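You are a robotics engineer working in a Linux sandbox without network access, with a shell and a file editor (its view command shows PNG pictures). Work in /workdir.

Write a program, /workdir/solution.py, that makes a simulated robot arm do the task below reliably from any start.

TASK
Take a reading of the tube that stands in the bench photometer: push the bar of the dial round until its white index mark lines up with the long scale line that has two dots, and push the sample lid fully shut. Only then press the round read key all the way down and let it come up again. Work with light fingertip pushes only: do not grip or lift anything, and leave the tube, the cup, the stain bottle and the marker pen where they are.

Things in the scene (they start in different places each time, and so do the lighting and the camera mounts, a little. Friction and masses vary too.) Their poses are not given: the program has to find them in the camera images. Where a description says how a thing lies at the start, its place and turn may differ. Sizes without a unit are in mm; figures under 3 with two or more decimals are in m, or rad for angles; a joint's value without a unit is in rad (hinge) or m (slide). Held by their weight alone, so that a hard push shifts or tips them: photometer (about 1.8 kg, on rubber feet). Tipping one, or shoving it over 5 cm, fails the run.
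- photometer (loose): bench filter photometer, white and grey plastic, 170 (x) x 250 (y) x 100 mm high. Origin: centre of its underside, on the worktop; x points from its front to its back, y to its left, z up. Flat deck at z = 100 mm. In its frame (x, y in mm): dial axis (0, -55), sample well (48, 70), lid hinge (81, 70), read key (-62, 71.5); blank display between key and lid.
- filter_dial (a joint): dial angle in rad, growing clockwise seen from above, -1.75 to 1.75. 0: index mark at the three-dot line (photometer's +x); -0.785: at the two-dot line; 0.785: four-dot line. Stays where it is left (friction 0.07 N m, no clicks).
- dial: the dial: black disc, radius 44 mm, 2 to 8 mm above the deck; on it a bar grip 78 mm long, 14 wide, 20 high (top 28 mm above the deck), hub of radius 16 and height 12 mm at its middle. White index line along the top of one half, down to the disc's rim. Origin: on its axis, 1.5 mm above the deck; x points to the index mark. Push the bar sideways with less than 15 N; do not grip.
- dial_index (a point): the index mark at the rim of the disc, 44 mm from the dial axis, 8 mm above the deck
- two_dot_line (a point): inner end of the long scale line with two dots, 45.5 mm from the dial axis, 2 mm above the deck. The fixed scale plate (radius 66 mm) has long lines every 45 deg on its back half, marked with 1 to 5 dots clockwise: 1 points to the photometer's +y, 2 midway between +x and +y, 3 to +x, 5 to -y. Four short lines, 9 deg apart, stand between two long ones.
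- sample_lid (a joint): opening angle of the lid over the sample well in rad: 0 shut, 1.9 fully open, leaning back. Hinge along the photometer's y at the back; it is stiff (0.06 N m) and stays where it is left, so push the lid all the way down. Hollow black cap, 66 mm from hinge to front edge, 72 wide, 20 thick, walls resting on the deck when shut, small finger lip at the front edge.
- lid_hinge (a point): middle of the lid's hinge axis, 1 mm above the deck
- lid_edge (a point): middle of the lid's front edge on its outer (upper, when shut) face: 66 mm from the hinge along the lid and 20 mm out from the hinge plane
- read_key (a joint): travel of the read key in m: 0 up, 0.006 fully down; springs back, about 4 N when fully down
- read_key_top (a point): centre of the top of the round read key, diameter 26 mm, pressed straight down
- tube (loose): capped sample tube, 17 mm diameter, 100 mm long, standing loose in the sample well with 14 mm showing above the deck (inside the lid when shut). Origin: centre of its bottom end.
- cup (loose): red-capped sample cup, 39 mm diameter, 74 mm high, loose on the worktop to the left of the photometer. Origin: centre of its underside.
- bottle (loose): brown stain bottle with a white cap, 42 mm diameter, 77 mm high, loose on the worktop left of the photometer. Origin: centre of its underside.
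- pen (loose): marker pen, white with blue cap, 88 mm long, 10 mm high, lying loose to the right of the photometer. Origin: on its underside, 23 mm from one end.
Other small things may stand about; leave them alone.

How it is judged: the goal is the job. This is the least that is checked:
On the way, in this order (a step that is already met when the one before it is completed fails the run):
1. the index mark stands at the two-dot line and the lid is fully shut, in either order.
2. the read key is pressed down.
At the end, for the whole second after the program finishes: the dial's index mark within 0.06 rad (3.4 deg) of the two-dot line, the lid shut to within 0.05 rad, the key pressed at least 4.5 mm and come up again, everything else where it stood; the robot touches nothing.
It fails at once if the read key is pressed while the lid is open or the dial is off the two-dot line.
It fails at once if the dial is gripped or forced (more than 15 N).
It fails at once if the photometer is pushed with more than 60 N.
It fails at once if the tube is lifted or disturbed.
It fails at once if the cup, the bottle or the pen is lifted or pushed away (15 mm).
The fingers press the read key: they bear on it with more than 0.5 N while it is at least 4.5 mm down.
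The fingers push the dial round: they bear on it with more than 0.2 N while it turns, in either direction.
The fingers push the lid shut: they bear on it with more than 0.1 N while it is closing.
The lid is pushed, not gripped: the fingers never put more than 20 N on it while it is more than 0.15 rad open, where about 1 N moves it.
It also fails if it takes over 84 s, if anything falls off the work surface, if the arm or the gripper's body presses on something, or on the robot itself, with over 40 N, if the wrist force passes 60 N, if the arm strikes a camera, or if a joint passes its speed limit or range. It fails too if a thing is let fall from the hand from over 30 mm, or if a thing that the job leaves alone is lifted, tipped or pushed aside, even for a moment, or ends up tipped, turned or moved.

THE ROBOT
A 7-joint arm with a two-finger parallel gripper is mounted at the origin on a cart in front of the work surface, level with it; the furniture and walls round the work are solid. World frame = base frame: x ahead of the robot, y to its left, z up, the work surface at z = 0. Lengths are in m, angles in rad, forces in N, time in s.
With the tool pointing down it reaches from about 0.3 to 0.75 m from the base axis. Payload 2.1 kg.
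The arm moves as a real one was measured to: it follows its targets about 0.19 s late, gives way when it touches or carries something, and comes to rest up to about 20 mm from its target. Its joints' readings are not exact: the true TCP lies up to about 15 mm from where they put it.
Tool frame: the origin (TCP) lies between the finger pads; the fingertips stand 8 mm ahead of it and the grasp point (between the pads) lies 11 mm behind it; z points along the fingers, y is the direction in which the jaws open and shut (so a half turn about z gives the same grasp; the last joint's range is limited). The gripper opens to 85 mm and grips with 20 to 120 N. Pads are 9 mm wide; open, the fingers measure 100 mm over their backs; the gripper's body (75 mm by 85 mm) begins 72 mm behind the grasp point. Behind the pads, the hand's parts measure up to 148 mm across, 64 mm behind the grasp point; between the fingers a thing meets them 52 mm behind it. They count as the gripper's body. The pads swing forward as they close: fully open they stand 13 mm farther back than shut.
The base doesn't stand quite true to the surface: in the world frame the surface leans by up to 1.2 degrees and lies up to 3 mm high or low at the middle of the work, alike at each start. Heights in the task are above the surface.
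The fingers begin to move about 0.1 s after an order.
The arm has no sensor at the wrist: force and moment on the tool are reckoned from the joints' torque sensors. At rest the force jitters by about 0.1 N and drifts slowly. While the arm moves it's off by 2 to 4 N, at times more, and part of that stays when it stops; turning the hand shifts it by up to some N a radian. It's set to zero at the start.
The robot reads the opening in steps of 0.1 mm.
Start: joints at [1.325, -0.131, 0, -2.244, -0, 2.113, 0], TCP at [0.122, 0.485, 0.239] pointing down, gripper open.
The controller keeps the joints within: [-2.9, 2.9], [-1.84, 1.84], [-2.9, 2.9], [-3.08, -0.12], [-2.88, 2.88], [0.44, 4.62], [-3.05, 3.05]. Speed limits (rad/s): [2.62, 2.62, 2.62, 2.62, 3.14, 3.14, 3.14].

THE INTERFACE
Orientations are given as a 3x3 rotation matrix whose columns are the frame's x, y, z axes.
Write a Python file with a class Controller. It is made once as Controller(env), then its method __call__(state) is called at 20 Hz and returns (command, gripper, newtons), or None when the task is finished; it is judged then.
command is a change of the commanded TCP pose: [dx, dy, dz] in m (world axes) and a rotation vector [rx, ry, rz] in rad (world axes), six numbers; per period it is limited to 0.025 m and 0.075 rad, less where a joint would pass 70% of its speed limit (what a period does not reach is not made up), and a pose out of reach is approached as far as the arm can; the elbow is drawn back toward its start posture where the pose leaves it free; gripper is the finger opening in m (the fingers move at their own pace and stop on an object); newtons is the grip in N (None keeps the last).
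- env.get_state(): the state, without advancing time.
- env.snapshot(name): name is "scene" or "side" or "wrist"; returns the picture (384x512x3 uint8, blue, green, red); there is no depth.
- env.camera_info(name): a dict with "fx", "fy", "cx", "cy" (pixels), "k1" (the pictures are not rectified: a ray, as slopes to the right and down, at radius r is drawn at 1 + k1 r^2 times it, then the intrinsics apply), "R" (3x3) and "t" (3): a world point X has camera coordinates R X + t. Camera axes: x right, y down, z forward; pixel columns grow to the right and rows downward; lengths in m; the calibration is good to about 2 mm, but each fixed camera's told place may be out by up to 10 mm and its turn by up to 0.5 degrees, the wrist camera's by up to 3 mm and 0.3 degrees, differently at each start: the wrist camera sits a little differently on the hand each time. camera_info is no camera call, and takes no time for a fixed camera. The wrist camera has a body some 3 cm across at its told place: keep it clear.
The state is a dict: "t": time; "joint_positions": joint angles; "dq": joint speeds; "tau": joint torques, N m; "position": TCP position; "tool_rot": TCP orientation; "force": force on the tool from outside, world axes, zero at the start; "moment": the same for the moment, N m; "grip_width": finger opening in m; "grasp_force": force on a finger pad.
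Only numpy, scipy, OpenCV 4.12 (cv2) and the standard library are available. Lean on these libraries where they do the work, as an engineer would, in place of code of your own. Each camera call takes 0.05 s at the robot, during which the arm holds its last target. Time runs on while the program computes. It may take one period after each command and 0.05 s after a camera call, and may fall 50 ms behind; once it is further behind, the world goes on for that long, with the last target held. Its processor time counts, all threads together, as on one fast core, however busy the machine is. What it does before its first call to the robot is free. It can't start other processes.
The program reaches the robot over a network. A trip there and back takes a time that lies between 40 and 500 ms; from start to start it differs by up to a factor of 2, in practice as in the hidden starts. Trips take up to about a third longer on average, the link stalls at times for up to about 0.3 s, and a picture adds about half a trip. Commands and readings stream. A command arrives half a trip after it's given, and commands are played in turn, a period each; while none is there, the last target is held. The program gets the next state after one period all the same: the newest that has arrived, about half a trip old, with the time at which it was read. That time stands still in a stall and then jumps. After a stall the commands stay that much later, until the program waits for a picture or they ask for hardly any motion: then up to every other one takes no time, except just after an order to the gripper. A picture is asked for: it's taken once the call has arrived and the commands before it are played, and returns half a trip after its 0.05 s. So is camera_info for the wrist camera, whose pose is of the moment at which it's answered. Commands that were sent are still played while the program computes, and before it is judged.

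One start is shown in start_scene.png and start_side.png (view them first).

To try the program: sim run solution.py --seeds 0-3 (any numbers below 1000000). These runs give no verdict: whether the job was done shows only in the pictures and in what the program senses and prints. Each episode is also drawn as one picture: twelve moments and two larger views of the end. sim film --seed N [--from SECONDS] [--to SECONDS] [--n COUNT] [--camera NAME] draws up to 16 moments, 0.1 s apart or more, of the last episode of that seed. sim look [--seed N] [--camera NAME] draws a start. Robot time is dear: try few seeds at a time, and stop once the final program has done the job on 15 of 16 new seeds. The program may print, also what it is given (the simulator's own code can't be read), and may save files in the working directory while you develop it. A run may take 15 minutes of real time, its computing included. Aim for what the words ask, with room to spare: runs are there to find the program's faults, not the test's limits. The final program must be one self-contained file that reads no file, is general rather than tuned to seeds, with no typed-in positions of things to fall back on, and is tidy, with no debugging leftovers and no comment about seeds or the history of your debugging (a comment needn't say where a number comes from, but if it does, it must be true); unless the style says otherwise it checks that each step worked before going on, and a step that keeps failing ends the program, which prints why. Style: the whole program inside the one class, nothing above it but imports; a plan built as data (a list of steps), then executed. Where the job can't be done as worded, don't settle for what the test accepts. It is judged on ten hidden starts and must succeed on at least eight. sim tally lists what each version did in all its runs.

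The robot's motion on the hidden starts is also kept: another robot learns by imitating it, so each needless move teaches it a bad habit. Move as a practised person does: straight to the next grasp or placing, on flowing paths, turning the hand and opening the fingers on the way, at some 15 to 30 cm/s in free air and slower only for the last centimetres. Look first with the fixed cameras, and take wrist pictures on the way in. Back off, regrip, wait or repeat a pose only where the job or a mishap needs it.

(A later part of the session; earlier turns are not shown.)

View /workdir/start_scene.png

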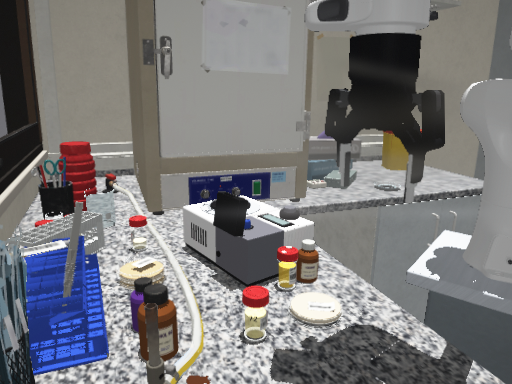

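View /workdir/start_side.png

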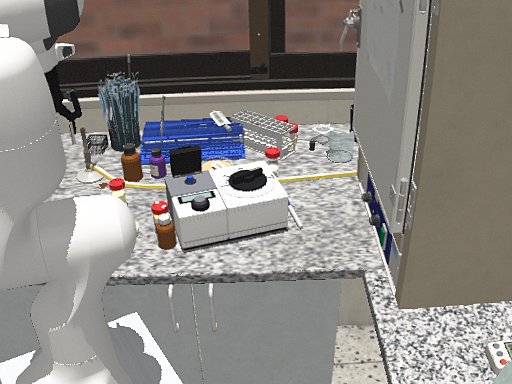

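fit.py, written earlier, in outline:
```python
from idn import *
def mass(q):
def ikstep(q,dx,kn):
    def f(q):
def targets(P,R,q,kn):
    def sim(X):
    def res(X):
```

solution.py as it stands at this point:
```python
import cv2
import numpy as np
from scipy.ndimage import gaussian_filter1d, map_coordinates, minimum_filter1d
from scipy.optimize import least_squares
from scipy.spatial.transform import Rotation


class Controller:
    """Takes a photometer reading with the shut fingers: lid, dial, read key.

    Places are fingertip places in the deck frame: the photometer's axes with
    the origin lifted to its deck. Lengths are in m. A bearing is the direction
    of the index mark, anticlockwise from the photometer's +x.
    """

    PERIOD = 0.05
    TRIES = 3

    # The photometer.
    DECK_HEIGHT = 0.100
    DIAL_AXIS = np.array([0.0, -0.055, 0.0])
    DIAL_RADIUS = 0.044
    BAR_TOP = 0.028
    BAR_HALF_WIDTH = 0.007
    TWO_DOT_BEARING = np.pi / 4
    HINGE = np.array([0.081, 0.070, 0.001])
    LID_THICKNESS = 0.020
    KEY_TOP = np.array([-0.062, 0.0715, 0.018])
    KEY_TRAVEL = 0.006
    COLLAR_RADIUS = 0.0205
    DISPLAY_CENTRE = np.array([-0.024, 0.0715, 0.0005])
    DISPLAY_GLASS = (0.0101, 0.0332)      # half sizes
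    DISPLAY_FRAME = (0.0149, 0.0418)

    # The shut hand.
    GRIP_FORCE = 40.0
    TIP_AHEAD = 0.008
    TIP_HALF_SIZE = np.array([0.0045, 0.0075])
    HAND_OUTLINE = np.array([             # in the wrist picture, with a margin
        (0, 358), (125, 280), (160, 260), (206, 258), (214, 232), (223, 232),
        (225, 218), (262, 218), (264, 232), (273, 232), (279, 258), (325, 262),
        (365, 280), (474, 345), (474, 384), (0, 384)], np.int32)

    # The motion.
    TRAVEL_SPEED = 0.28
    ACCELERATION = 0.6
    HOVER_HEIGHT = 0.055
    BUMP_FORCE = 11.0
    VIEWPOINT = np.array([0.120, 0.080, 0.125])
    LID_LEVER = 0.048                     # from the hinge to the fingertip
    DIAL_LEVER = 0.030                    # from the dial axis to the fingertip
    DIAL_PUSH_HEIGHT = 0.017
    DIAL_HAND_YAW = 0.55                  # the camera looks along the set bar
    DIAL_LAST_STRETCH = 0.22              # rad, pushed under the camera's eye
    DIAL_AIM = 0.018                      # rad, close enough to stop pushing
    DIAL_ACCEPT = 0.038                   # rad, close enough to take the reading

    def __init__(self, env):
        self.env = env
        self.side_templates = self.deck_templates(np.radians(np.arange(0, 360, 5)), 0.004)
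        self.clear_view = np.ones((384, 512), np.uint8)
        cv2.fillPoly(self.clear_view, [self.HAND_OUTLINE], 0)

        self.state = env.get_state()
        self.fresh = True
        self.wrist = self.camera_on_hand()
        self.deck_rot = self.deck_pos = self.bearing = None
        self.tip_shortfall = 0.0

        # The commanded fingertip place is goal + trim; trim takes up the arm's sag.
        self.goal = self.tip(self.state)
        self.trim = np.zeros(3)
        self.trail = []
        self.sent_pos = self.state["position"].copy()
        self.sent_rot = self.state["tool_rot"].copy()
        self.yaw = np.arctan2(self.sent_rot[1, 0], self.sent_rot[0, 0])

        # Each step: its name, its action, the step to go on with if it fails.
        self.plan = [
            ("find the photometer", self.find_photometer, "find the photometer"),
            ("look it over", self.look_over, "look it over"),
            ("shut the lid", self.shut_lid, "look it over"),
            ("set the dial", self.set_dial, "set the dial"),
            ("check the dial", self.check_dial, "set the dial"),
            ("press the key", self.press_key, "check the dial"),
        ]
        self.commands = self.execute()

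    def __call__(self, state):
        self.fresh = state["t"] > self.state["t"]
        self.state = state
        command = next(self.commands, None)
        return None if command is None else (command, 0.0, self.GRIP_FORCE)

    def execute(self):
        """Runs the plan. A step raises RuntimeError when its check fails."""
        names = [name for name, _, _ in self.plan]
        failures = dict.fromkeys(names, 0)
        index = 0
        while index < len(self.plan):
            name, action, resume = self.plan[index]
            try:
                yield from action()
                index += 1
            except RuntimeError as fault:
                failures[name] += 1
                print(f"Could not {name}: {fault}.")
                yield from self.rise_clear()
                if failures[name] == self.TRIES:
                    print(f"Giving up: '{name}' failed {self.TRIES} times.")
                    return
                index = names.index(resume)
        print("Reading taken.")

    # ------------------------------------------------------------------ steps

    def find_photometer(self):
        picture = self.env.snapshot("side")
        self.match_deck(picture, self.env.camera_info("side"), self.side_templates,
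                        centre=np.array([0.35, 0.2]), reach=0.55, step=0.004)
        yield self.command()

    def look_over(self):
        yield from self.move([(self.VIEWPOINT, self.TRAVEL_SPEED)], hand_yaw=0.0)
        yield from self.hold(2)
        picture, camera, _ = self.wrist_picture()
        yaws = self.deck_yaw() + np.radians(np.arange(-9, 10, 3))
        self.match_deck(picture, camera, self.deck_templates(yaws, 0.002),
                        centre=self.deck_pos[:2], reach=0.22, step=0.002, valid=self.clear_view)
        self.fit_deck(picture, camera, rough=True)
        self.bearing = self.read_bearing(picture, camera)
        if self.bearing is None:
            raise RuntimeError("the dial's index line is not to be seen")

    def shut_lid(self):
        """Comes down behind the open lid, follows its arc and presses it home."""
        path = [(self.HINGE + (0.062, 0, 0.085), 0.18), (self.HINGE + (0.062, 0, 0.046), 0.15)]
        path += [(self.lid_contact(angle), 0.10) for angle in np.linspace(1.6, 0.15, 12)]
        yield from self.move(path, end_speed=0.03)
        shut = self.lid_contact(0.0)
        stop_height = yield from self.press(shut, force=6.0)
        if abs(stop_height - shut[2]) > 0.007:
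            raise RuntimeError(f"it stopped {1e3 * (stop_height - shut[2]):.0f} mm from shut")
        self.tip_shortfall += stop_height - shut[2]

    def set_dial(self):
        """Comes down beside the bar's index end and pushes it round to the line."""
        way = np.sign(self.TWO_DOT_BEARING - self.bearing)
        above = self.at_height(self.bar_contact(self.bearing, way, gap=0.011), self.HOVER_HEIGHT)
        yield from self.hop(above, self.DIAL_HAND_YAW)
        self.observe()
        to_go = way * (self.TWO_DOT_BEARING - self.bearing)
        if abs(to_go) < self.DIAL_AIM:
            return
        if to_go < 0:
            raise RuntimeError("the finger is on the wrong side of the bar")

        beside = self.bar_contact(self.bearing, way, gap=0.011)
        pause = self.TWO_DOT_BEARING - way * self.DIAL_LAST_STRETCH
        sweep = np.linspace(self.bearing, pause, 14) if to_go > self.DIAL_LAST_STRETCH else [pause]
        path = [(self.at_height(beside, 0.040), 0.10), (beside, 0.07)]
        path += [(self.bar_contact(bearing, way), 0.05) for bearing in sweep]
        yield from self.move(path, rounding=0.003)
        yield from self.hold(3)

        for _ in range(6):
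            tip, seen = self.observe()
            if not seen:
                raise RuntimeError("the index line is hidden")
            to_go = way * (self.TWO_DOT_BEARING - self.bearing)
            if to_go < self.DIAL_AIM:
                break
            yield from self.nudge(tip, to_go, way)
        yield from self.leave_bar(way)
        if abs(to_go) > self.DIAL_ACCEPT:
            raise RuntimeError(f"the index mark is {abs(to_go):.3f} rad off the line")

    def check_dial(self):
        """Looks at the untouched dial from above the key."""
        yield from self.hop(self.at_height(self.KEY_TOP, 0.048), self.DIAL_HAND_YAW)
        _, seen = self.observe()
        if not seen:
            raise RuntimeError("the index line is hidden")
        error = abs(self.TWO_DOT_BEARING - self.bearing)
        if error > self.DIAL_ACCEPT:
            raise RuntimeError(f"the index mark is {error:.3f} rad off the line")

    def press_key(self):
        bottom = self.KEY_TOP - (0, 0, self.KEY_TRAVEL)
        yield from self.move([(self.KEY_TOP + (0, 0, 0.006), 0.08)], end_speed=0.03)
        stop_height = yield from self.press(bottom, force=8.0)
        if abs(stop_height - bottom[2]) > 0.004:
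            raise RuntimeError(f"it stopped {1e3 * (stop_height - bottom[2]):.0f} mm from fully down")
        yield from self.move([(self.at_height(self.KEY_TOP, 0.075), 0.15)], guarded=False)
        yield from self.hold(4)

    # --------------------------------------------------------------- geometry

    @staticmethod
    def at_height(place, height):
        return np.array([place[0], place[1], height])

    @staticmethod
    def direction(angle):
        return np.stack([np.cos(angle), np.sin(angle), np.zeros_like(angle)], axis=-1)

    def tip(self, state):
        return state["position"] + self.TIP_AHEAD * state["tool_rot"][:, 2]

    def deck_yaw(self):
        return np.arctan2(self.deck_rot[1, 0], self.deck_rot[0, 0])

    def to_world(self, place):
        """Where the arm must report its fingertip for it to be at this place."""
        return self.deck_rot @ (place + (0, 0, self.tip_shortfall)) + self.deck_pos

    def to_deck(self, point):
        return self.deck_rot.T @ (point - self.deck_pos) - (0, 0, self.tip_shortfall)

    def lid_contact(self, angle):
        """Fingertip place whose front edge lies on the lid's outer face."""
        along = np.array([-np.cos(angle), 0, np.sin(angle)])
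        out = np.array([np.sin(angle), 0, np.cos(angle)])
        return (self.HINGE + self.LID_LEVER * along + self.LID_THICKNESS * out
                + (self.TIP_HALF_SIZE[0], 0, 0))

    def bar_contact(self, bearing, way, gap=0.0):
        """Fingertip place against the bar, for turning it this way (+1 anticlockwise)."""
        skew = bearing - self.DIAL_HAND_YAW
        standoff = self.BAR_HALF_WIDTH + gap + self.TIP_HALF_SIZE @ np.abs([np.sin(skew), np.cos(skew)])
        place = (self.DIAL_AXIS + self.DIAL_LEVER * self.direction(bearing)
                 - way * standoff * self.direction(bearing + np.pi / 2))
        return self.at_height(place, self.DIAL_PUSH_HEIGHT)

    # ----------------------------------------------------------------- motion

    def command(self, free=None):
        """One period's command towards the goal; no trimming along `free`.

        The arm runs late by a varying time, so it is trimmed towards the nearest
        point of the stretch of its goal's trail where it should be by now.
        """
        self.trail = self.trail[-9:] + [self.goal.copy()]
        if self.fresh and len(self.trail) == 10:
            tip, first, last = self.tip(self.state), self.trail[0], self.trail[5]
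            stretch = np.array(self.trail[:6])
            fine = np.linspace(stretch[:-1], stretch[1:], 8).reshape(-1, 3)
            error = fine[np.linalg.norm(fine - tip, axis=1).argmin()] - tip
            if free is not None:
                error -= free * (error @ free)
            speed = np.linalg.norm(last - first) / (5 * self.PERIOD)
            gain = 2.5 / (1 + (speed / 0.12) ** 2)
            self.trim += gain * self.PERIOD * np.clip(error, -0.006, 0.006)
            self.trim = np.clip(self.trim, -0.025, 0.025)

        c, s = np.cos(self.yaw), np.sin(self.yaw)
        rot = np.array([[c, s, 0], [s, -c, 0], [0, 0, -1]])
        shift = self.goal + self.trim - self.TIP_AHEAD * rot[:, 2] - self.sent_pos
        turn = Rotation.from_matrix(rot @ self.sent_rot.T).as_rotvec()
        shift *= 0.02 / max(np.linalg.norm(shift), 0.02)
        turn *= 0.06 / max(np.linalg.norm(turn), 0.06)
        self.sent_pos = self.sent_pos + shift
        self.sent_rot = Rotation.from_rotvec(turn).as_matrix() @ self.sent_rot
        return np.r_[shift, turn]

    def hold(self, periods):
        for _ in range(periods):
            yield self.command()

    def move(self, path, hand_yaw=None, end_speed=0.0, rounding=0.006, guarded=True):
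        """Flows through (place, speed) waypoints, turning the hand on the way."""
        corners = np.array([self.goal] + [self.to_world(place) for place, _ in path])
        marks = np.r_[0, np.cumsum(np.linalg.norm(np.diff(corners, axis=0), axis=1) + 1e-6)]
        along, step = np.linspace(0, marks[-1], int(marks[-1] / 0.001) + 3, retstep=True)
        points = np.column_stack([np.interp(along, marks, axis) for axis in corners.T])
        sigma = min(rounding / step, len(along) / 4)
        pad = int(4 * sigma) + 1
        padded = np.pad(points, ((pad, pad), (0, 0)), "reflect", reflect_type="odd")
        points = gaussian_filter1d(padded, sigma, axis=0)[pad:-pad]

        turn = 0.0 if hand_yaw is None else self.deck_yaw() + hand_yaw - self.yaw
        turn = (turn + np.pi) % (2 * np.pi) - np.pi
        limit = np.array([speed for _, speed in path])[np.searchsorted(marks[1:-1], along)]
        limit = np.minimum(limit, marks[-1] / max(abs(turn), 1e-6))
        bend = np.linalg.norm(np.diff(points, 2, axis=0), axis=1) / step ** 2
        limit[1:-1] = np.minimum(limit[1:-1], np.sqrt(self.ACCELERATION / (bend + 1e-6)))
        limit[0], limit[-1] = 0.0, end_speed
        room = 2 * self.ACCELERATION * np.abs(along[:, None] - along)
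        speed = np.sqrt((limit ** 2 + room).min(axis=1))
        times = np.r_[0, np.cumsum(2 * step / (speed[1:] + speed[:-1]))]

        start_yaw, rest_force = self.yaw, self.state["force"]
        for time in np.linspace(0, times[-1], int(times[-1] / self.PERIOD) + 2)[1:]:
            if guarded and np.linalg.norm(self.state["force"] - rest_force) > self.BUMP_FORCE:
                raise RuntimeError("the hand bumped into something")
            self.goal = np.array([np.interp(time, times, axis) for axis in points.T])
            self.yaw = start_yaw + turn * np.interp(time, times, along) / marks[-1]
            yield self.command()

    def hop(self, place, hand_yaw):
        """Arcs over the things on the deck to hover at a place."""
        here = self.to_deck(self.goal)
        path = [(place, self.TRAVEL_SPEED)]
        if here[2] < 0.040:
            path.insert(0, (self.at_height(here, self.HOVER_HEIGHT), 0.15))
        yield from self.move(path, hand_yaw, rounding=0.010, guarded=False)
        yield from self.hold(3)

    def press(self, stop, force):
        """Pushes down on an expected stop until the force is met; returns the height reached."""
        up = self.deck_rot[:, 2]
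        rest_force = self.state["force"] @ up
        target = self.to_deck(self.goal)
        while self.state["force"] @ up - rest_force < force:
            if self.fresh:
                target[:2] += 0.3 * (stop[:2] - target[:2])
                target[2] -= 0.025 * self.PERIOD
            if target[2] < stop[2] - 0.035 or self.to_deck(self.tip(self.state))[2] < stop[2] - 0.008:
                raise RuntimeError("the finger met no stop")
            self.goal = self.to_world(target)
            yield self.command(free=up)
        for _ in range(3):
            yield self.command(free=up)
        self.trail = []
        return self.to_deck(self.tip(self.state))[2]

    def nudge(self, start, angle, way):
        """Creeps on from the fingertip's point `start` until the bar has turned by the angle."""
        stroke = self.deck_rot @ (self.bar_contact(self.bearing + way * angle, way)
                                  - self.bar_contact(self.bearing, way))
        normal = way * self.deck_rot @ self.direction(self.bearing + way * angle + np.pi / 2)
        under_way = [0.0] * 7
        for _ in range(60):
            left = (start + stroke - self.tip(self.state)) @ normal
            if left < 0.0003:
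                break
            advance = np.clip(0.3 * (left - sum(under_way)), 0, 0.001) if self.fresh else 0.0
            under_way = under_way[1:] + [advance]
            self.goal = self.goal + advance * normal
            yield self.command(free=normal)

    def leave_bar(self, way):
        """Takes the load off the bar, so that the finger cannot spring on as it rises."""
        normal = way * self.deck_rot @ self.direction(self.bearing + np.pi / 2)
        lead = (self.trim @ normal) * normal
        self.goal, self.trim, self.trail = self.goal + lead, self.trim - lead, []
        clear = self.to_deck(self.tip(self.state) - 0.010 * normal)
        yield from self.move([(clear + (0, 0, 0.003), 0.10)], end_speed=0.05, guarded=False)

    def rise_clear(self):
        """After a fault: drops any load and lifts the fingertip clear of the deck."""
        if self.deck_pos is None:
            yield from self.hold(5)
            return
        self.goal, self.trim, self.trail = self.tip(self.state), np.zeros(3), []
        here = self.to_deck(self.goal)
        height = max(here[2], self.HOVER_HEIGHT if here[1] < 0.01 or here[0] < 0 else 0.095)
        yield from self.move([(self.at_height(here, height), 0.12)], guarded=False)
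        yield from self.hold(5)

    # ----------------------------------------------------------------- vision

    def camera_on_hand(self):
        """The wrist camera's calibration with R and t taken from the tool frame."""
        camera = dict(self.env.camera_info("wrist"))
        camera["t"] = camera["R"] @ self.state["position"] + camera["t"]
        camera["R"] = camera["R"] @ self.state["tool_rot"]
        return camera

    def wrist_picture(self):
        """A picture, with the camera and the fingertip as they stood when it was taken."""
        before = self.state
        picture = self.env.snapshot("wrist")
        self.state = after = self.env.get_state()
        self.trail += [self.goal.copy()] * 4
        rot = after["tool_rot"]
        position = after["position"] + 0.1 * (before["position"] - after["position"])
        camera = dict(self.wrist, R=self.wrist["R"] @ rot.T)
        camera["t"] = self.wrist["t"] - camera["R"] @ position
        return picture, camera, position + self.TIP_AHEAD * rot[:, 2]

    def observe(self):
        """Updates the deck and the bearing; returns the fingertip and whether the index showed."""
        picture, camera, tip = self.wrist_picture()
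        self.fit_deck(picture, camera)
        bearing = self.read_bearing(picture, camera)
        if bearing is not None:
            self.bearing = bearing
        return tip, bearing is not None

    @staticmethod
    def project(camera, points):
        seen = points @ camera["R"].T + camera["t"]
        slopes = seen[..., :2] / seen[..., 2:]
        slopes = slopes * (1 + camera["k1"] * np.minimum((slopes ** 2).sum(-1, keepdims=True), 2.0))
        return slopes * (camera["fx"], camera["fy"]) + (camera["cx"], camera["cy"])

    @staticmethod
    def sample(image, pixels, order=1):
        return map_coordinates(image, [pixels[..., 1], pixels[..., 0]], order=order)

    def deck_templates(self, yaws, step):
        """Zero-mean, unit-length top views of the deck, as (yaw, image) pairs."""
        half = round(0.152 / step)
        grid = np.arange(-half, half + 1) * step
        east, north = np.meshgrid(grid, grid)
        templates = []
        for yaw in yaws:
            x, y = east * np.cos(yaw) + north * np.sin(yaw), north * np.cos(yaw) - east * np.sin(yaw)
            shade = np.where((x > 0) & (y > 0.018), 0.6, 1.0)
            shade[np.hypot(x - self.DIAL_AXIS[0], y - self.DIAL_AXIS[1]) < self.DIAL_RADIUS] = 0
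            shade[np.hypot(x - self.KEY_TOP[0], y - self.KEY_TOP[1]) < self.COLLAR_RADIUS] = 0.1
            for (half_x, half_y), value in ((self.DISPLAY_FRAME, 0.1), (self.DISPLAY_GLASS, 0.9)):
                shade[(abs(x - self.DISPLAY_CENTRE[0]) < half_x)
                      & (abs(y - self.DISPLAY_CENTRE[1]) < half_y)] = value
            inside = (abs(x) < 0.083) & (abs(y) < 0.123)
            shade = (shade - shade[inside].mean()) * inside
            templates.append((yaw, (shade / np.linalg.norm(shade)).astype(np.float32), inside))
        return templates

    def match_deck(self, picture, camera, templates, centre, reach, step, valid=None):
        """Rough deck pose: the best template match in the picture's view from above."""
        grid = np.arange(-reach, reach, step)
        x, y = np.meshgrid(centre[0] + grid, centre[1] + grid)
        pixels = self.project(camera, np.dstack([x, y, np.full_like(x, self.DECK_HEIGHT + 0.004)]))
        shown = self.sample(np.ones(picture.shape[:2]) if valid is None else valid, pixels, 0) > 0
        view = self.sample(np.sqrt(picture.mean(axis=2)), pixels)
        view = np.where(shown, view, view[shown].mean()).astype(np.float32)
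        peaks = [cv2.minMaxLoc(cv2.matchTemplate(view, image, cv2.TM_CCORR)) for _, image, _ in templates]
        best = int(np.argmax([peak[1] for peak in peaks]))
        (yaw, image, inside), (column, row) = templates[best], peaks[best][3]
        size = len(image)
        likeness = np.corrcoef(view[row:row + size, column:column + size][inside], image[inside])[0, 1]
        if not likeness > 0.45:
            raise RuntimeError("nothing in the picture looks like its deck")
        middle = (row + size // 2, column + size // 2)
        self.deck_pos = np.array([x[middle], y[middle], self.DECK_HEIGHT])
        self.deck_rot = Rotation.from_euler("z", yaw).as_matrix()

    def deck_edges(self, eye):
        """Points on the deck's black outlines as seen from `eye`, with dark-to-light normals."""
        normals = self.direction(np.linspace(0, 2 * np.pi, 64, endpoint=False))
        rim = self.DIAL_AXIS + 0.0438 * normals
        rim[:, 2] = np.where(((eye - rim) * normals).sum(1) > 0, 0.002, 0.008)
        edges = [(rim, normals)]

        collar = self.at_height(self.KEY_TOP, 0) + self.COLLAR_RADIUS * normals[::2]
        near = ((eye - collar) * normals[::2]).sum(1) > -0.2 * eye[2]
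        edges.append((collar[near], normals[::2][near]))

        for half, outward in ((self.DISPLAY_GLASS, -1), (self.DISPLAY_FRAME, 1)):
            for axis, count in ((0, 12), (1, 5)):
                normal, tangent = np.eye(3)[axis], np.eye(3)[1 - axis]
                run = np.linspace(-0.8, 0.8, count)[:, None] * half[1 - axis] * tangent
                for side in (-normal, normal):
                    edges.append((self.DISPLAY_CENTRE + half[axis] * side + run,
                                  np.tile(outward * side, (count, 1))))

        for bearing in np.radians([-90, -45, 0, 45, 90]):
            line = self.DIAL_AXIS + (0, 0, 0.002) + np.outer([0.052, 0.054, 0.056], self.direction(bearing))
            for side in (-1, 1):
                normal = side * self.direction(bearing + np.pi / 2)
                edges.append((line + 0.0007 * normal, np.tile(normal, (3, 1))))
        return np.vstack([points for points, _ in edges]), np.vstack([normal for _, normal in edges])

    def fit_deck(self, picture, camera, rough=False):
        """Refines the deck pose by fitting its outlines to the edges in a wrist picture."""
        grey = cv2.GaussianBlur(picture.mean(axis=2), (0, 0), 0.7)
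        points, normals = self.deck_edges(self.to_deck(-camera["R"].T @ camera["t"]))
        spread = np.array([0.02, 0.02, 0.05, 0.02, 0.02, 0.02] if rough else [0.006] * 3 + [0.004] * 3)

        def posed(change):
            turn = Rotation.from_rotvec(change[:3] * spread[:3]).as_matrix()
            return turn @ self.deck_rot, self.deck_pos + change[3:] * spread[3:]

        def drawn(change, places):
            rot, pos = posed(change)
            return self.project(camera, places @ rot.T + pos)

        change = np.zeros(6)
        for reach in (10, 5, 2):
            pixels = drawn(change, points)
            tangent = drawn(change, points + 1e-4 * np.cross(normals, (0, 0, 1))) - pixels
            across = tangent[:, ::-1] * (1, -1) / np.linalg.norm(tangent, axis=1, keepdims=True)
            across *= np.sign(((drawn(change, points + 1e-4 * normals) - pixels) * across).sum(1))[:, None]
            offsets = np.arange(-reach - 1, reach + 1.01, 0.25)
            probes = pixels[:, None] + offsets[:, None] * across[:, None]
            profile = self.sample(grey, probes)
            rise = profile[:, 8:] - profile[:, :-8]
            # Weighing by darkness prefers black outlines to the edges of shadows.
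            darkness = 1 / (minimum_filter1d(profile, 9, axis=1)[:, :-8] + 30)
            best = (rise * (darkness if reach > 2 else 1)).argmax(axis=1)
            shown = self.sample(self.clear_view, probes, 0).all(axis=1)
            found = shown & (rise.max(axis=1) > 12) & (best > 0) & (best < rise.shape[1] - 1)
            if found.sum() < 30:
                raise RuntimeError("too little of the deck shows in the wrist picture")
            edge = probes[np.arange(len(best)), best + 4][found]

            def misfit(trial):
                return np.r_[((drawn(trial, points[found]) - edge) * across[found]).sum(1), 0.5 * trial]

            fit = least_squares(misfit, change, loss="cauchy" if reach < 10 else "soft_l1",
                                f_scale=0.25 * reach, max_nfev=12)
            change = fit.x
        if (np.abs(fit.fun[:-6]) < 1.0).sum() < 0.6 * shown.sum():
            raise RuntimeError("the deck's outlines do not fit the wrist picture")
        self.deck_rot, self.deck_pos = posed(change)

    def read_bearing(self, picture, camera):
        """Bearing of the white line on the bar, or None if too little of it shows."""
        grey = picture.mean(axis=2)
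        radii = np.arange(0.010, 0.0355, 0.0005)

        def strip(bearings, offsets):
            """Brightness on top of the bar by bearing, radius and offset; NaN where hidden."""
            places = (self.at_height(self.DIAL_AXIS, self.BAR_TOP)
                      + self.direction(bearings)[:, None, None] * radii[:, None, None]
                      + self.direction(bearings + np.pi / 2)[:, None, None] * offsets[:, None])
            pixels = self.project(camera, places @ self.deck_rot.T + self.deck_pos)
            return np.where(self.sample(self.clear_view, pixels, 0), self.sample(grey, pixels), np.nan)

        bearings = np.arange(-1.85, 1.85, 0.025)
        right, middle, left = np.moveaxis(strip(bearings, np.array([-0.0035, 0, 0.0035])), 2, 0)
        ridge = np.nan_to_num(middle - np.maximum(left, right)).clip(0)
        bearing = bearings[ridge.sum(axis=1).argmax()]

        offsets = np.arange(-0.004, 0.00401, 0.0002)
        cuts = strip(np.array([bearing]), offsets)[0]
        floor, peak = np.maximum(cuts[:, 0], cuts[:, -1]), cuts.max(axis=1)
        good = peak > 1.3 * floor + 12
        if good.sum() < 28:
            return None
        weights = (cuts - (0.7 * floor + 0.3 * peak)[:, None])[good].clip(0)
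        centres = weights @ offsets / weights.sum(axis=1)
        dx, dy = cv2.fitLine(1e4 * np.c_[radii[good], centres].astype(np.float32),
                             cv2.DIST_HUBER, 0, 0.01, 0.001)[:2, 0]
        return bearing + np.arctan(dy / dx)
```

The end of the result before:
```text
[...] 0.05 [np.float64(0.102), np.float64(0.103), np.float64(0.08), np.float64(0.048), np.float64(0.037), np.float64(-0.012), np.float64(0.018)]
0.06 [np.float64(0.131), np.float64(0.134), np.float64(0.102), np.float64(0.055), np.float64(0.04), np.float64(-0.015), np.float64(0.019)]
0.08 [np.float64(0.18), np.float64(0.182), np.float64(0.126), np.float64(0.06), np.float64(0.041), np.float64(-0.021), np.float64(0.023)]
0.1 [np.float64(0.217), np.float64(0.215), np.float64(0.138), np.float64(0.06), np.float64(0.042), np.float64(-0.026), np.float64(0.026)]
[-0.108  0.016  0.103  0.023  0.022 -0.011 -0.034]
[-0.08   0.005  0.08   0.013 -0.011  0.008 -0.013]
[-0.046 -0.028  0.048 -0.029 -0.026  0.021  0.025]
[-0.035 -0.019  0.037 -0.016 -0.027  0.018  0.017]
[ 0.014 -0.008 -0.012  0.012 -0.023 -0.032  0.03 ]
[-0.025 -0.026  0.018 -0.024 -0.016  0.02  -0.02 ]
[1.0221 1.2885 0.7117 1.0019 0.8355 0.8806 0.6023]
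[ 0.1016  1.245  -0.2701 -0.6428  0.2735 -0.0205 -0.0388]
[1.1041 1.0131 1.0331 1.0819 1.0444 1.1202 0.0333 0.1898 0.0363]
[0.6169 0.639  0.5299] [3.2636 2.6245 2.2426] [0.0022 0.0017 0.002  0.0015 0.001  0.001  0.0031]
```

```bash
cd /workdir; python3 - <<'E'
s=open('solution.py').read()
def rep(a,b,new):
    global s
    i=s.index(a);j=s.index(b,i);s=s[:i]+new+s[j:]
def sub(a,b):
    global s
    assert a in s,a
    s=s.replace(a,b)
sub('''    # The motion.
''','''    # The arm: link (a, d, alpha) rows, and its give and friction as identified from its motion.
    LINKS = [(0, 0.333, 0), (0, 0, -90), (0, 0.316, 90), (0.0825, 0, 90),
             (-0.0825, 0.384, -90), (0, 0, 90), (0.088, 0.107, 90)]
    JOINT_STIFFNESS = np.diag([44.0, 33, 55, 27, 38, 27, 11])
    FLANGE_STIFFNESS = np.diag([400.0, 400, 400, 15, 15, 15])
    JOINT_FRICTION = np.array([1.0, 1.3, 0.7, 1.0, 0.85, 0.9, 0.6])
    ELBOW_RETURN = 0.036                  # share per period

    # The motion.
''')
sub("    DIAL_LEVER = 0.030 ","    DIAL_LEVER = 0.028 ")
sub("    DIAL_RADIUS = 0.044\n","    DIAL_RADIUS = 0.044\n    DIAL_FRICTION = 0.07                  # N m\n")
sub("        self.tip_shortfall = 0.0\n","")
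sub("        self.tip_shortfall += stop_height - shut[2]\n","")
rep('    def to_world','    def lid_contact','''    def to_world(self, place):
        return self.deck_rot @ place + self.deck_pos

    def to_deck(self, point):
        return self.deck_rot.T @ (point - self.deck_pos)

''')
rep('        # The commanded fingertip','        self.sent_pos','''        self.goal = self.tip(self.state)      # where the fingertip should be
        self.trail = [self.goal]              # the last goals
        self.trim = np.zeros(3)               # learnt offset against the arm's sag
        self.slip = np.zeros(7)               # which way each joint's friction is taken up
        self.push = np.zeros(3)               # force that the fingertip should exert
''')
sub("self.sent_rot[0, 0])\n","self.sent_rot[0, 0])\n        self.last_pose = np.r_[self.goal, 0, 0, self.yaw]\n")
rep('    def command(','    def hold','''    def jacobians(self):
        """The arm's Jacobians at the flange and at the fingertip."""
        rot, origin, axes, origins = np.eye(3), np.zeros(3), [], []
        for (a, d, alpha), angle in zip(self.LINKS, self.state["joint_positions"]):
            link = Rotation.from_euler("XZ", (np.radians(alpha), angle)).as_matrix()
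            origin = origin + rot @ ((a, 0, 0) + d * link[:, 2])
            rot = rot @ link
            axes.append(rot[:, 2])
            origins.append(origin)
        return [np.hstack([np.cross(axes, point - np.array(origins)), axes]).T
                for point in (origin, self.tip(self.state))]

    def lead(self):
        """How far the target must lead the goal to overcome joint friction and give the push."""
        flange, jacobian = self.jacobians()
        inverse = np.linalg.pinv(jacobian)
        pose = np.r_[self.goal, 0, 0, self.yaw]
        elbow = (np.eye(7) - inverse @ jacobian)[:, 2] * self.state["joint_positions"][2]
        joint_step = inverse @ (pose - self.last_pose) - self.ELBOW_RETURN * elbow
        self.last_pose = pose
        self.slip = np.clip(self.slip + np.clip(joint_step / 0.001, -0.5, 0.5), -1, 1)
        torque = 0.8 * self.JOINT_FRICTION * self.slip + jacobian[:3].T @ self.push
        stiffness = flange.T @ self.FLANGE_STIFFNESS @ flange + self.JOINT_STIFFNESS
        return jacobian @ np.linalg.solve(stiffness, torque)

    def update_trim(self, axes):
        """Trims towards the nearest point of the goal's trail, since the arm's delay varies."""
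        self.trail = self.trail[-13:] + [self.goal]
        if not self.fresh or len(self.trail) < 14:
            return
        tip, stretch = self.tip(self.state), np.array(self.trail[:10])
        fine = np.linspace(stretch[:-1], stretch[1:], 10).reshape(-1, 3)
        error = fine[np.linalg.norm(fine - tip, axis=1).argmin()] - tip
        speed = np.linalg.norm(stretch[-1] - stretch[0]) / (9 * self.PERIOD)
        gain = np.array([1.2, 1.2, 1.8]) * axes / (1 + (speed / np.array([0.08, 0.08, 0.25])) ** 2)
        self.trim = np.clip(self.trim + gain * self.PERIOD * np.clip(error, -0.005, 0.005), -0.02, 0.02)

    def command(self, trim=(1, 1, 1)):
        """One period's command towards the goal; `trim` flags the axes that no contact holds."""
        self.update_trim(trim)
        lead = self.lead()
        rot = (Rotation.from_rotvec(lead[3:]) * Rotation.from_euler("xz", (np.pi, self.yaw))).as_matrix()
        shift = self.goal + self.trim + lead[:3] - self.TIP_AHEAD * rot[:, 2] - self.sent_pos
        turn = Rotation.from_matrix(rot @ self.sent_rot.T).as_rotvec()
        shift *= 0.02 / max(np.linalg.norm(shift), 0.02)
        turn *= 0.06 / max(np.linalg.norm(turn), 0.06)
        self.sent_pos = self.sent_pos + shift
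        self.sent_rot = Rotation.from_rotvec(turn).as_matrix() @ self.sent_rot
        return np.r_[shift, turn]

''')
rep('    def hold','        corners =','''    def hold(self, periods, trim=(1, 1, 1)):
        for _ in range(periods):
            yield self.command(trim)

    def move(self, path, hand_yaw=None, end_speed=0.0, rounding=0.006, guarded=True,
             trim=(1, 1, 1), push=None):
        """Flows through (place, speed) waypoints, turning the hand on the way.

        `push` gives the force to exert at a place, if any.
        """
''')
sub('''/ marks[-1]
            yield self.command()''','''/ marks[-1]
            self.push = np.zeros(3) if push is None else self.deck_rot @ push(self.to_deck(self.goal))
            yield self.command(trim if not self.push.any() else (0, 0, 1))''')
sub("guarded=True,\n             trim=(1, 1, 1), push=None):","guarded=True,\n             trim=(1, 1, 1), push=None):")
rep('    def press(','    def rise_clear','''    def press(self, stop, force):
        """Pushes down on an expected stop until the force is met; returns the place reached."""
        up = self.deck_rot[:, 2]
        rest_force = self.state["force"] @ up
        target = self.to_deck(self.goal)
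        while self.state["force"] @ up - rest_force < force:
            if self.fresh:
                target[:2] += 0.3 * (stop[:2] - target[:2])
                target[2] -= 0.025 * self.PERIOD
            if target[2] < stop[2] - 0.035 or self.to_deck(self.tip(self.state))[2] < stop[2] - 0.008:
                raise RuntimeError("the finger met no stop")
            self.goal = self.to_world(target)
            yield self.command(trim=(0, 0, 0))
        yield from self.hold(2, trim=(0, 0, 0))
        self.trail = []
        return self.to_deck(self.tip(self.state))

    def nudge(self, start, way):
        """Creeps on until the bar is at the line; `start` is the fingertip when last seen."""
        def gap(tip, bearing):
            return (self.bar_contact(bearing, way) - self.to_deck(tip)) @ self.bar_normal(bearing, way)

        touch = min(gap(start, self.bearing), 0.004)
        forward = self.deck_rot @ self.bar_normal((self.bearing + self.TWO_DOT_BEARING) / 2, way)
        under_way = [0.0] * 8
        for _ in range(60):
            left = gap(self.tip(self.state), self.TWO_DOT_BEARING) - touch
            if left < 0.0004:
                break
            advance = np.clip(0.25 * (left - sum(under_way)), 0, 0.001) if self.fresh else 0.0
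            under_way = under_way[1:] + [advance]
            self.goal = self.goal + advance * forward
            yield self.command(trim=(0, 0, 0))

    def leave_bar(self, way):
        """Takes the load off the bar, so that the finger cannot spring on as it rises."""
        clear = self.to_deck(self.tip(self.state)) - 0.008 * self.bar_normal(self.bearing, way)
        yield from self.move([(clear + (0, 0, 0.004), 0.10)], end_speed=0.05, guarded=False, trim=(0, 0, 0))
        self.trail = []

''')
sub('''        stop_height = yield from self.press(shut, force=6.0)
        if abs(stop_height - shut[2]) > 0.007:
            raise RuntimeError(f"it stopped {1e3 * (stop_height - shut[2]):.0f} mm from shut")
''','''        miss = (yield from self.press(shut, force=5.0)) - shut
        if abs(miss[2]) > 0.008:
            raise RuntimeError(f"it stopped {1e3 * miss[2]:.0f} mm from shut")
''')
sub('''        stop_height = yield from self.press(bottom, force=8.0)
        if abs(stop_height - bottom[2]) > 0.004:
            raise RuntimeError(f"it stopped {1e3 * (stop_height - bottom[2]):.0f} mm from fully down")
''','''        miss = (yield from self.press(bottom, force=7.5)) - bottom
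        if abs(miss[2]) > 0.005 or np.hypot(*miss[:2]) > 0.008:
            raise RuntimeError(f"the finger stopped {np.round(1e3 * miss)} mm from the key's bottom stop")
''')
sub('''        path += [(self.lid_contact(angle), 0.10) for angle in np.linspace(1.6, 0.15, 12)]
        yield from self.move(path, end_speed=0.03)''','''        path += [(self.lid_contact(angle), 0.10) for angle in np.linspace(1.6, 0.15, 12)]
        yield from self.move(path, end_speed=0.03, trim=(0, 0, 0))''')
sub('''        yield from self.move(path, rounding=0.003)
        yield from self.hold(3)
''','''        yield from self.move(path, rounding=0.003, push=lambda place: self.bar_push(place, way))
        yield from self.hold(3, trim=(0, 0, 0))
''')
sub("self.nudge(tip, to_go, way)","self.nudge(tip, way)")
sub('''    def bar_contact(''','''    def bar_normal(self, bearing, way):
        return way * self.direction(bearing + np.pi / 2)

    def bar_push(self, place, way):
        """The force that turns the dial, faded in as the fingertip closes on the bar."""
        offset = place - self.DIAL_AXIS
        standoff = self.BAR_HALF_WIDTH + self.TIP_HALF_SIZE[1]
        bearing = np.arctan2(offset[1], offset[0]) + way * np.arctan2(standoff, self.DIAL_LEVER)
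        share = np.clip(1 + way * (bearing - self.bearing) / 0.12, 0, 1)
        return share * self.DIAL_FRICTION / self.DIAL_LEVER * self.bar_normal(bearing, way)

    def bar_contact(''')
sub("- way * standoff * self.direction(bearing + np.pi / 2))","- standoff * self.bar_normal(bearing, way))")
sub("self.goal, self.trim, self.trail = self.tip(self.state), np.zeros(3), []","self.goal, self.trail = self.tip(self.state), []")
sub("        self.trail += [self.goal.copy()] * 4\n","        self.trail += [self.goal] * 4\n")
# index reading
sub('''        cv2.fillPoly(self.clear_view, [self.HAND_OUTLINE], 0)
''','''        cv2.fillPoly(self.clear_view, [self.HAND_OUTLINE], 0)
        # The hand is black but for its pads and the gaps in it, which could pass for the index line.
        self.index_view = self.clear_view.copy()
        self.index_view[:256] = 1
        self.index_view[self.PADS] = 0
''')
sub("np.int32)\n\n    # The arm","np.int32)\n    PADS = np.s_[226:256, 233:252]        # rows and columns in the wrist picture\n\n    # The arm")
sub("return np.where(self.sample(self.clear_view, pixels, 0)","return np.where(self.sample(self.index_view, pixels, 0)")
rep("        offsets = np.arange(-0.004,","XXXX","") if 0 else None
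s=s[:s.index("        offsets = np.arange(-0.004,")]+'''        offsets = np.linspace(-0.0034, 0.0034, 35)
        cuts = strip(np.array([bearing]), offsets)[0]
        floor, peak = np.maximum(cuts[:, 0], cuts[:, -1]), cuts.max(axis=1)
        good = minimum_filter1d(peak > 1.3 * floor + 12, 3)
        if good.sum() < 20:
            return None
        weights = (cuts - (0.7 * floor + 0.3 * peak)[:, None])[good].clip(0)
        centres = weights @ offsets / weights.sum(axis=1)
        # The line's own direction counts; the dial's axis only steadies a short piece of it.
        slope, _ = np.polyfit(np.r_[radii[good], 0], np.r_[centres, 0], 1, w=np.r_[np.ones(good.sum()), 0.5])
        return bearing + np.arctan(slope)
'''
open('solution.py','w').write(s)
E
cat > sur.py <<'E'
import sys
from fit import *
from solution import Controller
FIT=np.load('fit.npy')
class Sur:
    def __init__(s,seed):
        r=s.r=np.random.default_rng(seed);s.q=np.array([1.325,-.128,0,-2.243,0,2.112,0]);s.qd=s.q.copy();s.v=np.zeros(7);s.fr=np.zeros(7)
        s.f=FIT[:7]*r.uniform(.75,1.25,7);s.b=FIT[7:14]*.8+r.normal(0,.3,7);s.t=0;s.half=r.uniform(.04,.085);s.cm=[(-1,s.qd),(0,s.qd)];s.hist=[]
        s.R=Ro.from_euler('z',r.uniform(40,70),degrees=True).as_matrix();s.p=np.array([r.uniform(.42,.57),r.uniform(.2,.28),.1]);s.cal=r.uniform(-.002,.002,3)
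        s.phi=r.uniform(-1.5,.1) if seed%8 else 1.5;s.mu=r.uniform(.5,1.2);s.tq=.07*r.uniform(.8,1.2);s.th=1.85;s.anch={};s.F=np.zeros(3);s.dl=[];s.peak=0;s.upd();s.rec()
    def upd(s):
        s.J=jac(s.q,l+.008);Jf=jac(s.q,.107);JJ=Jf[:3].T@Jf[:3];WW=Jf[3:].T@Jf[3:]
        s.K=1.1*np.diag([40,30,50,25,35,25,10.])+405*JJ+15.5*WW;s.M=mass(s.q)+.035*np.eye(7);s.Ai=np.linalg.inv(s.M+.0025*(1.08*np.diag([4,6,5,5,3,2,1.])+38.6*JJ+2.24*WW))*.0025
        o,z=frames(s.q);s.tip=o[-1]+(l+.008)*z[-1];s.z=z[-1]
        T=np.eye(3)
        for (a,d,al),t in zip(DH,s.q):T=T@Ro.from_euler('XZ',(al*np.pi/2,t)).as_matrix()
        if not hasattr(s,'R0'):s.R0=T.T@L[0][0]['tool_rot']
        s.rot=T@s.R0
    def rec(s): s.hist.append(dict(t=s.t,joint_positions=s.q.copy(),position=s.tip-.008*s.rot[:,2],tool_rot=s.rot,force=s.F.copy()))
    def con(s,name,pen,n,tan,u):
        if pen<=0: s.anch.pop(name,0);return 0*n
        N=6000*pen;a=s.anch.setdefault(name,u);T=np.clip(3000*(a-u),-s.mu*N,s.mu*N);s.anch[name]=u+T/3000;return N*n+T*tan
    def run(s,T):
        while s.t<T:
            for _ in range(4):
                x=s.R.T@(s.tip-s.p)+s.cal;F=np.zeros(3)
                d=x-[0,-.055,0];u=np.array([np.cos(s.phi),np.sin(s.phi),0]);n=np.array([-u[1],u[0],0]);sk=s.phi-.55;h=.007+.0045*abs(np.sin(sk))+.0075*abs(np.cos(sk))
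                if x[2]<.028 and 0<d@u<.044 and abs(d@n)<h:
                    f=s.con('d',h-abs(d@n),n*np.sign(d@n),u,d@u);F+=f;m=-(d[0]*f[1]-d[1]*f[0])+0
                    m=-(d@u)*(f@n)+np.sign(d@n)*.007*(f@u)
                    if abs(m)>s.tq:s.phi+=(m-np.sign(m)*s.tq)/(6000*(d@u)**2)*.7
                    s.dl.append((d@u,x[2],np.linalg.norm(f)))
                else:s.anch.pop('d',0)
                d=x-[.0855,.07,.001];u=np.array([-np.cos(s.th),0,np.sin(s.th)]);n=np.array([np.sin(s.th),0,np.cos(s.th)])
                if abs(d[1])<.04 and 0<d@u<.068 and .005<d@n<.02:
                    f=s.con('l',.02-d@n,n,u,d@u);F+=f;m=(f@n)*(d@u)-.02*(f@u)
                    if m>.06:s.th=max(0,s.th-(m-.06)/(6000*(d@u)**2)*.7)
                    s.ls=d@u
                else:s.anch.pop('l',0)
                if np.hypot(x[0]+.062,x[1]-.0715)<.017 and x[2]<.018:
                    F[2]+=min((.018-x[2])/.006*4,4)+6000*max(0,.012-x[2]);s.key=x-[-.062,.0715,.012] if x[2]<.012 else getattr(s,'key',0)
                s.F=s.R@F;s.peak=max(s.peak,np.linalg.norm(F))
                while len(s.cm)>2 and s.cm[1][0]<s.t-.1:s.cm.pop(0)
                (a,qa),(b,qb)=s.cm[:2];qd=qa+(qb-qa)*np.clip((s.t-.1-b+.05)/.05,0,1)
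                vf=s.Ai@(s.M@s.v/.0025+s.K@(qd-s.q)+s.b+s.J[:3].T@s.F);dg=abs(s.Ai).sum(1)
                for _ in range(4):s.fr=np.clip(s.fr+(vf-s.Ai@s.fr)/dg,-s.f,s.f)
                s.v=vf-s.Ai@s.fr;s.q=s.q+.0025*s.v;s.tip=s.tip+.0025*s.J[:3]@s.v;s.t+=.0025
            s.upd();s.rec()
    def get_state(s): return s.hist[max(0,len(s.hist)-1-int(s.half/.01))]
    def send(s,c):
        s.qd=ikstep(s.qd,c,.036);s.cm.append((max(s.t+s.half,s.cm[-1][0]+.05),s.qd));s.run(s.t+.049)
    def snapshot(s,n):
        s.run(max(s.t+s.half,s.cm[-1][0]+.05));s.seen=s.phi;s.ptip=s.tip.copy();s.run(s.t+.05+2*s.half)
    def camera_info(s,n): return dict(R=np.eye(3),t=np.zeros(3))
class C(Controller):
    def deck_templates(s,*a):return
    def match_deck(s,*a,**k): s.deck_rot=s.env.R;s.deck_pos=s.env.p+[.01,.01,0]
    def fit_deck(s,*a,**k): s.deck_pos=s.env.p+s.env.r.normal(0,.0004,3)
    def read_bearing(s,*a):
        s.n.append((round(np.pi/4-s.env.seen,3),*((s.to_deck(s.env.ptip)-s.to_deck(s.goal))*1e3).round().astype(int).tolist()));return s.env.seen+s.env.r.normal(0,.003)
def ep(seed,v=False):
    e=Sur(seed);c=C(e);c.n=[];k=0
    while True:
        o=c(e.get_state())
        if o is None:break
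        e.send(o[0]);k+=1
        if v and k%2==0:print(f'{e.t:.2f}',*[(x*1e3).round(1) for x in (c.to_deck(c.goal),c.to_deck(e.tip),e.R.T@c.trim)],(e.R.T@e.F).round(1),round(e.phi,3),round(e.th,2))
    d=np.array(e.dl)
    return f'{seed} T={e.t:.1f} err={np.pi/4-e.phi:.3f} lid={e.th:.2f},{e.ls*1e3:.0f} key={(getattr(e,"key",np.nan*np.ones(3))*1e3).round(1)} r={d[:,0].min()*1e3:.0f}..{d[:,0].max()*1e3:.0f} z={d[:,1].min()*1e3:.0f}..{d[:,1].max()*1e3:.0f} F={d[:,2].max():.1f},{e.peak:.1f} '+str([(float(a[0]),)+a[1:] for a in c.n[1:]]).replace(' ','')
if __name__=='__main__':
    if len(sys.argv)>1:print(ep(int(sys.argv[1]),True))
    else:
        from multiprocessing import Pool
        print('\n'.join(Pool(4).map(ep,range(20))))
E
export OMP_NUM_THREADS=1 OPENBLAS_NUM_THREADS=1; time python3 sur.py | grep -v "Reading taken"
```

```text
Could not check the dial: the index mark is 0.043 rad off the line.
Could not check the dial: the index mark is 0.049 rad off the line.
Could not set the dial: the index mark is 0.046 rad off the line.
Could not set the dial: the index mark is 0.051 rad off the line.
Could not set the dial: the index mark is 0.045 rad off the line.
Giving up: 'set the dial' failed 3 times.
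Could not set the dial: the index mark is 0.042 rad off the line.
Could not set the dial: the index mark is 0.043 rad off the line.
Could not check the dial: the index mark is 0.044 rad off the line.
Could not set the dial: the index mark is 0.047 rad off the line.
Could not set the dial: the index mark is 0.053 rad off the line.
Could not set the dial: the index mark is 0.054 rad off the line.
Could not press the key: the finger stopped [ 7. -4. -2.] mm from the key's bottom stop.
Could not set the dial: the index mark is 0.055 rad off the line.
Could not check the dial: the index mark is 0.047 rad off the line.
Could not check the dial: the index mark is 0.051 rad off the line.
Could not press the key: the finger stopped [ 8. -3. -1.] mm from the key's bottom stop.
Could not check the dial: the index mark is 0.038 rad off the line.
Could not set the dial: the index mark is 0.041 rad off the line.
Could not set the dial: the index mark is 0.040 rad off the line.
Could not set the dial: the index mark is 0.039 rad off the line.
Giving up: 'set the dial' failed 3 times.
Could not set the dial: the index mark is 0.040 rad off the line.
0 T=26.9 err=0.018 lid=0.00,48 key=[ 6.9 -4.6 -0. ] r=22..29 z=14..18 F=4.3,11.9 [(-0.715,-4,1,-1),(-0.36,-2,1,-1),(0.057,4,3,0),(0.061,-2,0,-3),(0.061,-1,-1,-3),(0.061,-2,0,0),(0.061,-3,0,-1),(0.061,-2,0,-1),(0.061,1,-4,0),(0.027,4,-6,1),(0.018,-2,0,2)]
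1 T=19.3 err=-0.021 lid=0.00,49 key=[ 5.9 -4.2 -0. ] r=25..26 z=17..19 F=5.2,14.1 [(1.837,-2,1,-1),(0.396,-1,-5,-2),(-0.006,4,-3,-1),(-0.021,2,-1,2),(-0.021,2,-1,0)]
2 T=28.5 err=-0.007 lid=0.00,49 key=[ 6.6 -4.1 -0. ] r=25..27 z=14..18 F=4.9,13.8 [(1.468,-2,-3,-4),(0.335,0,-3,1),(-0.038,3,0,1),(-0.051,1,1,3),(-0.051,-1,0,-5),(-0.051,-2,4,-1),(-0.051,1,2,0),(-0.051,1,2,0),(-0.051,1,2,0),(-0.051,-3,6,-2),(-0.022,-5,7,-2),(-0.007,0,2,2)]
3 T=25.9 err=0.005 lid=0.00,48 key=[ 7.2 -6.4 -0. ] r=26..31 z=11..16 F=3.4,14.5 [(0.728,-1,1,-4),(0.32,1,-1,1),(-0.037,4,4,1),(-0.055,0,0,3),(-0.055,-1,1,-5),(-0.055,-2,4,-1),(-0.055,-1,2,0),(-0.055,-1,2,0),(-0.047,-5,7,-2),(-0.001,-5,7,-2),(0.005,-1,-1,2)]
4 T=16.2 err=-0.038 lid=0.00,49 key=[ 6.3 -2.1 -0. ] r=27..27 z=14..18 F=3.5,13.9 [(0.777,-1,1,-4),(0.263,1,-1,0),(-0.026,3,2,0),(-0.038,1,1,3)]
5 T=29.1 err=-0.009 lid=0.00,48 key=[ 7.3 -7.7 -0. ] r=24..27 z=14..17 F=4.1,14.7 [(1.851,-2,0,-3),(0.341,-1,-3,-3),(-0.029,2,0,-1),(-0.042,0,-2,2),(-0.042,-1,1,-3),(-0.042,-3,3,-1),(-0.042,-1,1,0),(-0.042,-1,1,0),(-0.042,-3,4,-1),(-0.014,-5,6,-2),(-0.009,-1,-2,1)]
6 T=15.8 err=-0.024 lid=0.00,46 key=[ 9.6 -6.6 -0. ] r=26..28 z=17..20 F=4.2,14.1 [(2.09,-1,-1,-2),(0.31,-1,-2,0),(-0.012,1,2,1),(-0.024,-1,1,3)]
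7 T=16.3 err=-0.002 lid=0.00,46 key=[ 7.6 -0.4 -0. ] r=21..25 z=12..15 F=4.1,14.3 [(2.029,-1,-1,-2),(0.215,-4,-3,-2),(0.007,-2,-2,-1),(-0.002,1,1,3)]
8 T=29.1 err=0.017 lid=0.00,44 key=[ 7.8 -1.9 -0. ] r=27..31 z=16..25 F=3.6,13.9 [(-0.715,4,-2,-2),(-0.399,-4,2,1),(0.034,1,5,1),(0.042,-5,1,0),(0.042,2,-1,-3),(0.042,2,-1,-2),(0.042,2,-1,-2),(0.042,2,0,-2),(0.042,2,0,-2),(0.042,5,-3,-1),(0.017,-3,4,1),(0.017,0,-1,3)]
9 T=49.0 err=-0.027 lid=0.00,49 key=[ 6.7 -5.9 -0. ] r=24..26 z=12..28 F=4.7,13.6 [(1.033,-2,1,-4),(0.288,-1,-3,1),(-0.03,2,0,1),(-0.046,0,1,3),(-0.046,0,2,-4),(-0.046,-4,4,-1),(-0.046,-3,3,0),(-0.046,-3,2,0),(-0.046,-3,2,0),(-0.046,-3,2,0),(-0.046,-3,2,0),(-0.046,2,0,-1),(-0.046,-4,3,-2),(-0.046,-2,1,-1),(-0.046,-2,1,-1),(-0.046,-2,1,-1),(-0.046,-2,1,-1),(-0.046,-3,3,-2),(-0.027,1,-2,-2),(-0.027,-4,3,-3),(-0.027,-2,2,-1),(-0.027,-2,2,-1),(-0.027,-2,2,-1),(-0.027,-1,2,-1),(-0.027,-1,2,-1),(-0.027,-2,-2,1)]
10 T=43.5 err=-0.048 lid=0.00,48 key=[nan nan nan] r=25..27 z=12..18 F=4.4,12.6 [(0.92,-2,0,-4),(0.284,0,-3,1),(-0.029,3,0,1),(-0.048,0,0,3),(-0.048,0,2,-4),(-0.048,-2,3,-1),(-0.048,-1,1,0),(-0.048,-1,1,0),(-0.048,-1,1,0),(-0.048,-1,1,0),(-0.048,-1,1,0),(-0.048,2,-1,-3),(-0.048,-2,1,-2),(-0.048,-1,0,-1),(-0.048,-1,0,-1),(-0.048,-1,0,-1),(-0.048,-1,0,-1),(-0.048,-1,0,-1),(-0.048,1,-2,-3),(-0.048,-2,2,-3),(-0.048,0,1,-1),(-0.048,0,1,-1),(-0.048,0,1,-1),(-0.048,0,1,-1),(-0.048,0,1,-1)]
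11 T=15.9 err=-0.017 lid=0.00,50 key=[ 9.4 -3.7 -0. ] r=25..26 z=17..20 F=4.2,14.3 [(1.958,-1,-5,-3),(0.283,-3,-4,0),(-0.006,0,-1,1),(-0.017,1,1,3)]
12 T=26.7 err=-0.005 lid=0.00,48 key=[ 4.8 -4.8 -0. ] r=24..28 z=14..20 F=4.1,13.4 [(0.771,-4,1,-2),(0.366,1,-3,-2),(-0.05,5,1,0),(-0.064,3,0,-2),(-0.064,-3,2,0),(-0.064,-1,1,2),(-0.064,-1,2,2),(-0.064,-4,5,0),(-0.011,-7,8,-1),(-0.005,1,-1,1)]
13 T=15.7 err=-0.023 lid=0.00,47 key=[ 9.3 -3.6 -0. ] r=27..28 z=13..15 F=4.0,15.1 [(1.043,-1,-1,-2),(0.294,-2,-3,-2),(-0.009,1,0,-1),(-0.023,-1,0,2)]
14 T=18.2 err=-0.016 lid=0.00,46 key=[10.3 -3.5 -0. ] r=32..33 z=15..19 F=3.6,15.7 [(0.859,0,-3,-3),(0.381,3,-2,1),(-0.001,6,2,1),(-0.016,2,-1,3),(-0.016,2,-1,0)]
15 T=14.9 err=-0.024 lid=0.00,48 key=[ 6.3 -3.6 -0. ] r=28..28 z=12..17 F=4.1,15.0 [(0.832,-1,2,-4),(0.296,0,-4,-1),(-0.013,3,0,0),(-0.024,1,1,3)]
16 T=39.7 err=0.040 lid=0.00,50 key=[nan nan nan] r=23..28 z=17..28 F=4.0,12.8 [(-0.715,-3,0,-2),(-0.342,-3,1,0),(0.031,1,4,0),(0.04,3,0,1),(0.04,-2,1,-5),(0.04,2,-1,-3),(0.04,0,-1,-1),(0.04,0,-1,-1),(0.04,0,-1,-1),(0.04,0,-1,-1),(0.04,0,-1,-1),(0.04,-2,3,0),(0.04,1,-2,-4),(0.04,0,-1,-2),(0.04,0,-1,-2),(0.04,0,-1,-2),(0.04,0,-1,-2),(0.04,0,-1,-2),(0.04,-3,2,0),(0.04,2,-2,-4),(0.04,1,-1,-2),(0.04,1,-1,-2),(0.04,1,-1,-2),(0.04,1,-1,-2),(0.04,1,-1,-2)]
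17 T=27.2 err=0.005 lid=0.00,49 key=[ 6.1 -3.8 -0. ] r=25..27 z=11..17 F=5.4,14.4 [(1.546,-1,-3,-1),(0.396,1,-4,1),(-0.044,5,0,2),(-0.061,2,-1,-2),(-0.061,-2,2,-3),(-0.061,0,1,-2),(-0.061,0,2,-2),(-0.061,1,3,-2),(-0.061,-4,7,-3),(-0.003,-4,8,-3),(0.005,1,-1,0)]
18 T=16.2 err=0.002 lid=0.00,47 key=[ 8.  -0.2 -0. ] r=24..26 z=12..15 F=4.8,15.5 [(1.284,1,1,-2),(0.154,-2,0,-3),(0.01,-1,1,-2),(0.002,0,3,2)]
19 T=16.1 err=-0.003 lid=0.00,46 key=[ 7.9 -2.9 -0. ] r=24..25 z=12..16 F=4.3,13.9 [(2.142,-1,-1,-1),(0.222,-3,-4,-3),(0.005,-1,-2,-1),(-0.003,-1,0,2)]

real	0m26.555s
user	1m21.367s
sys	0m0.626s
```

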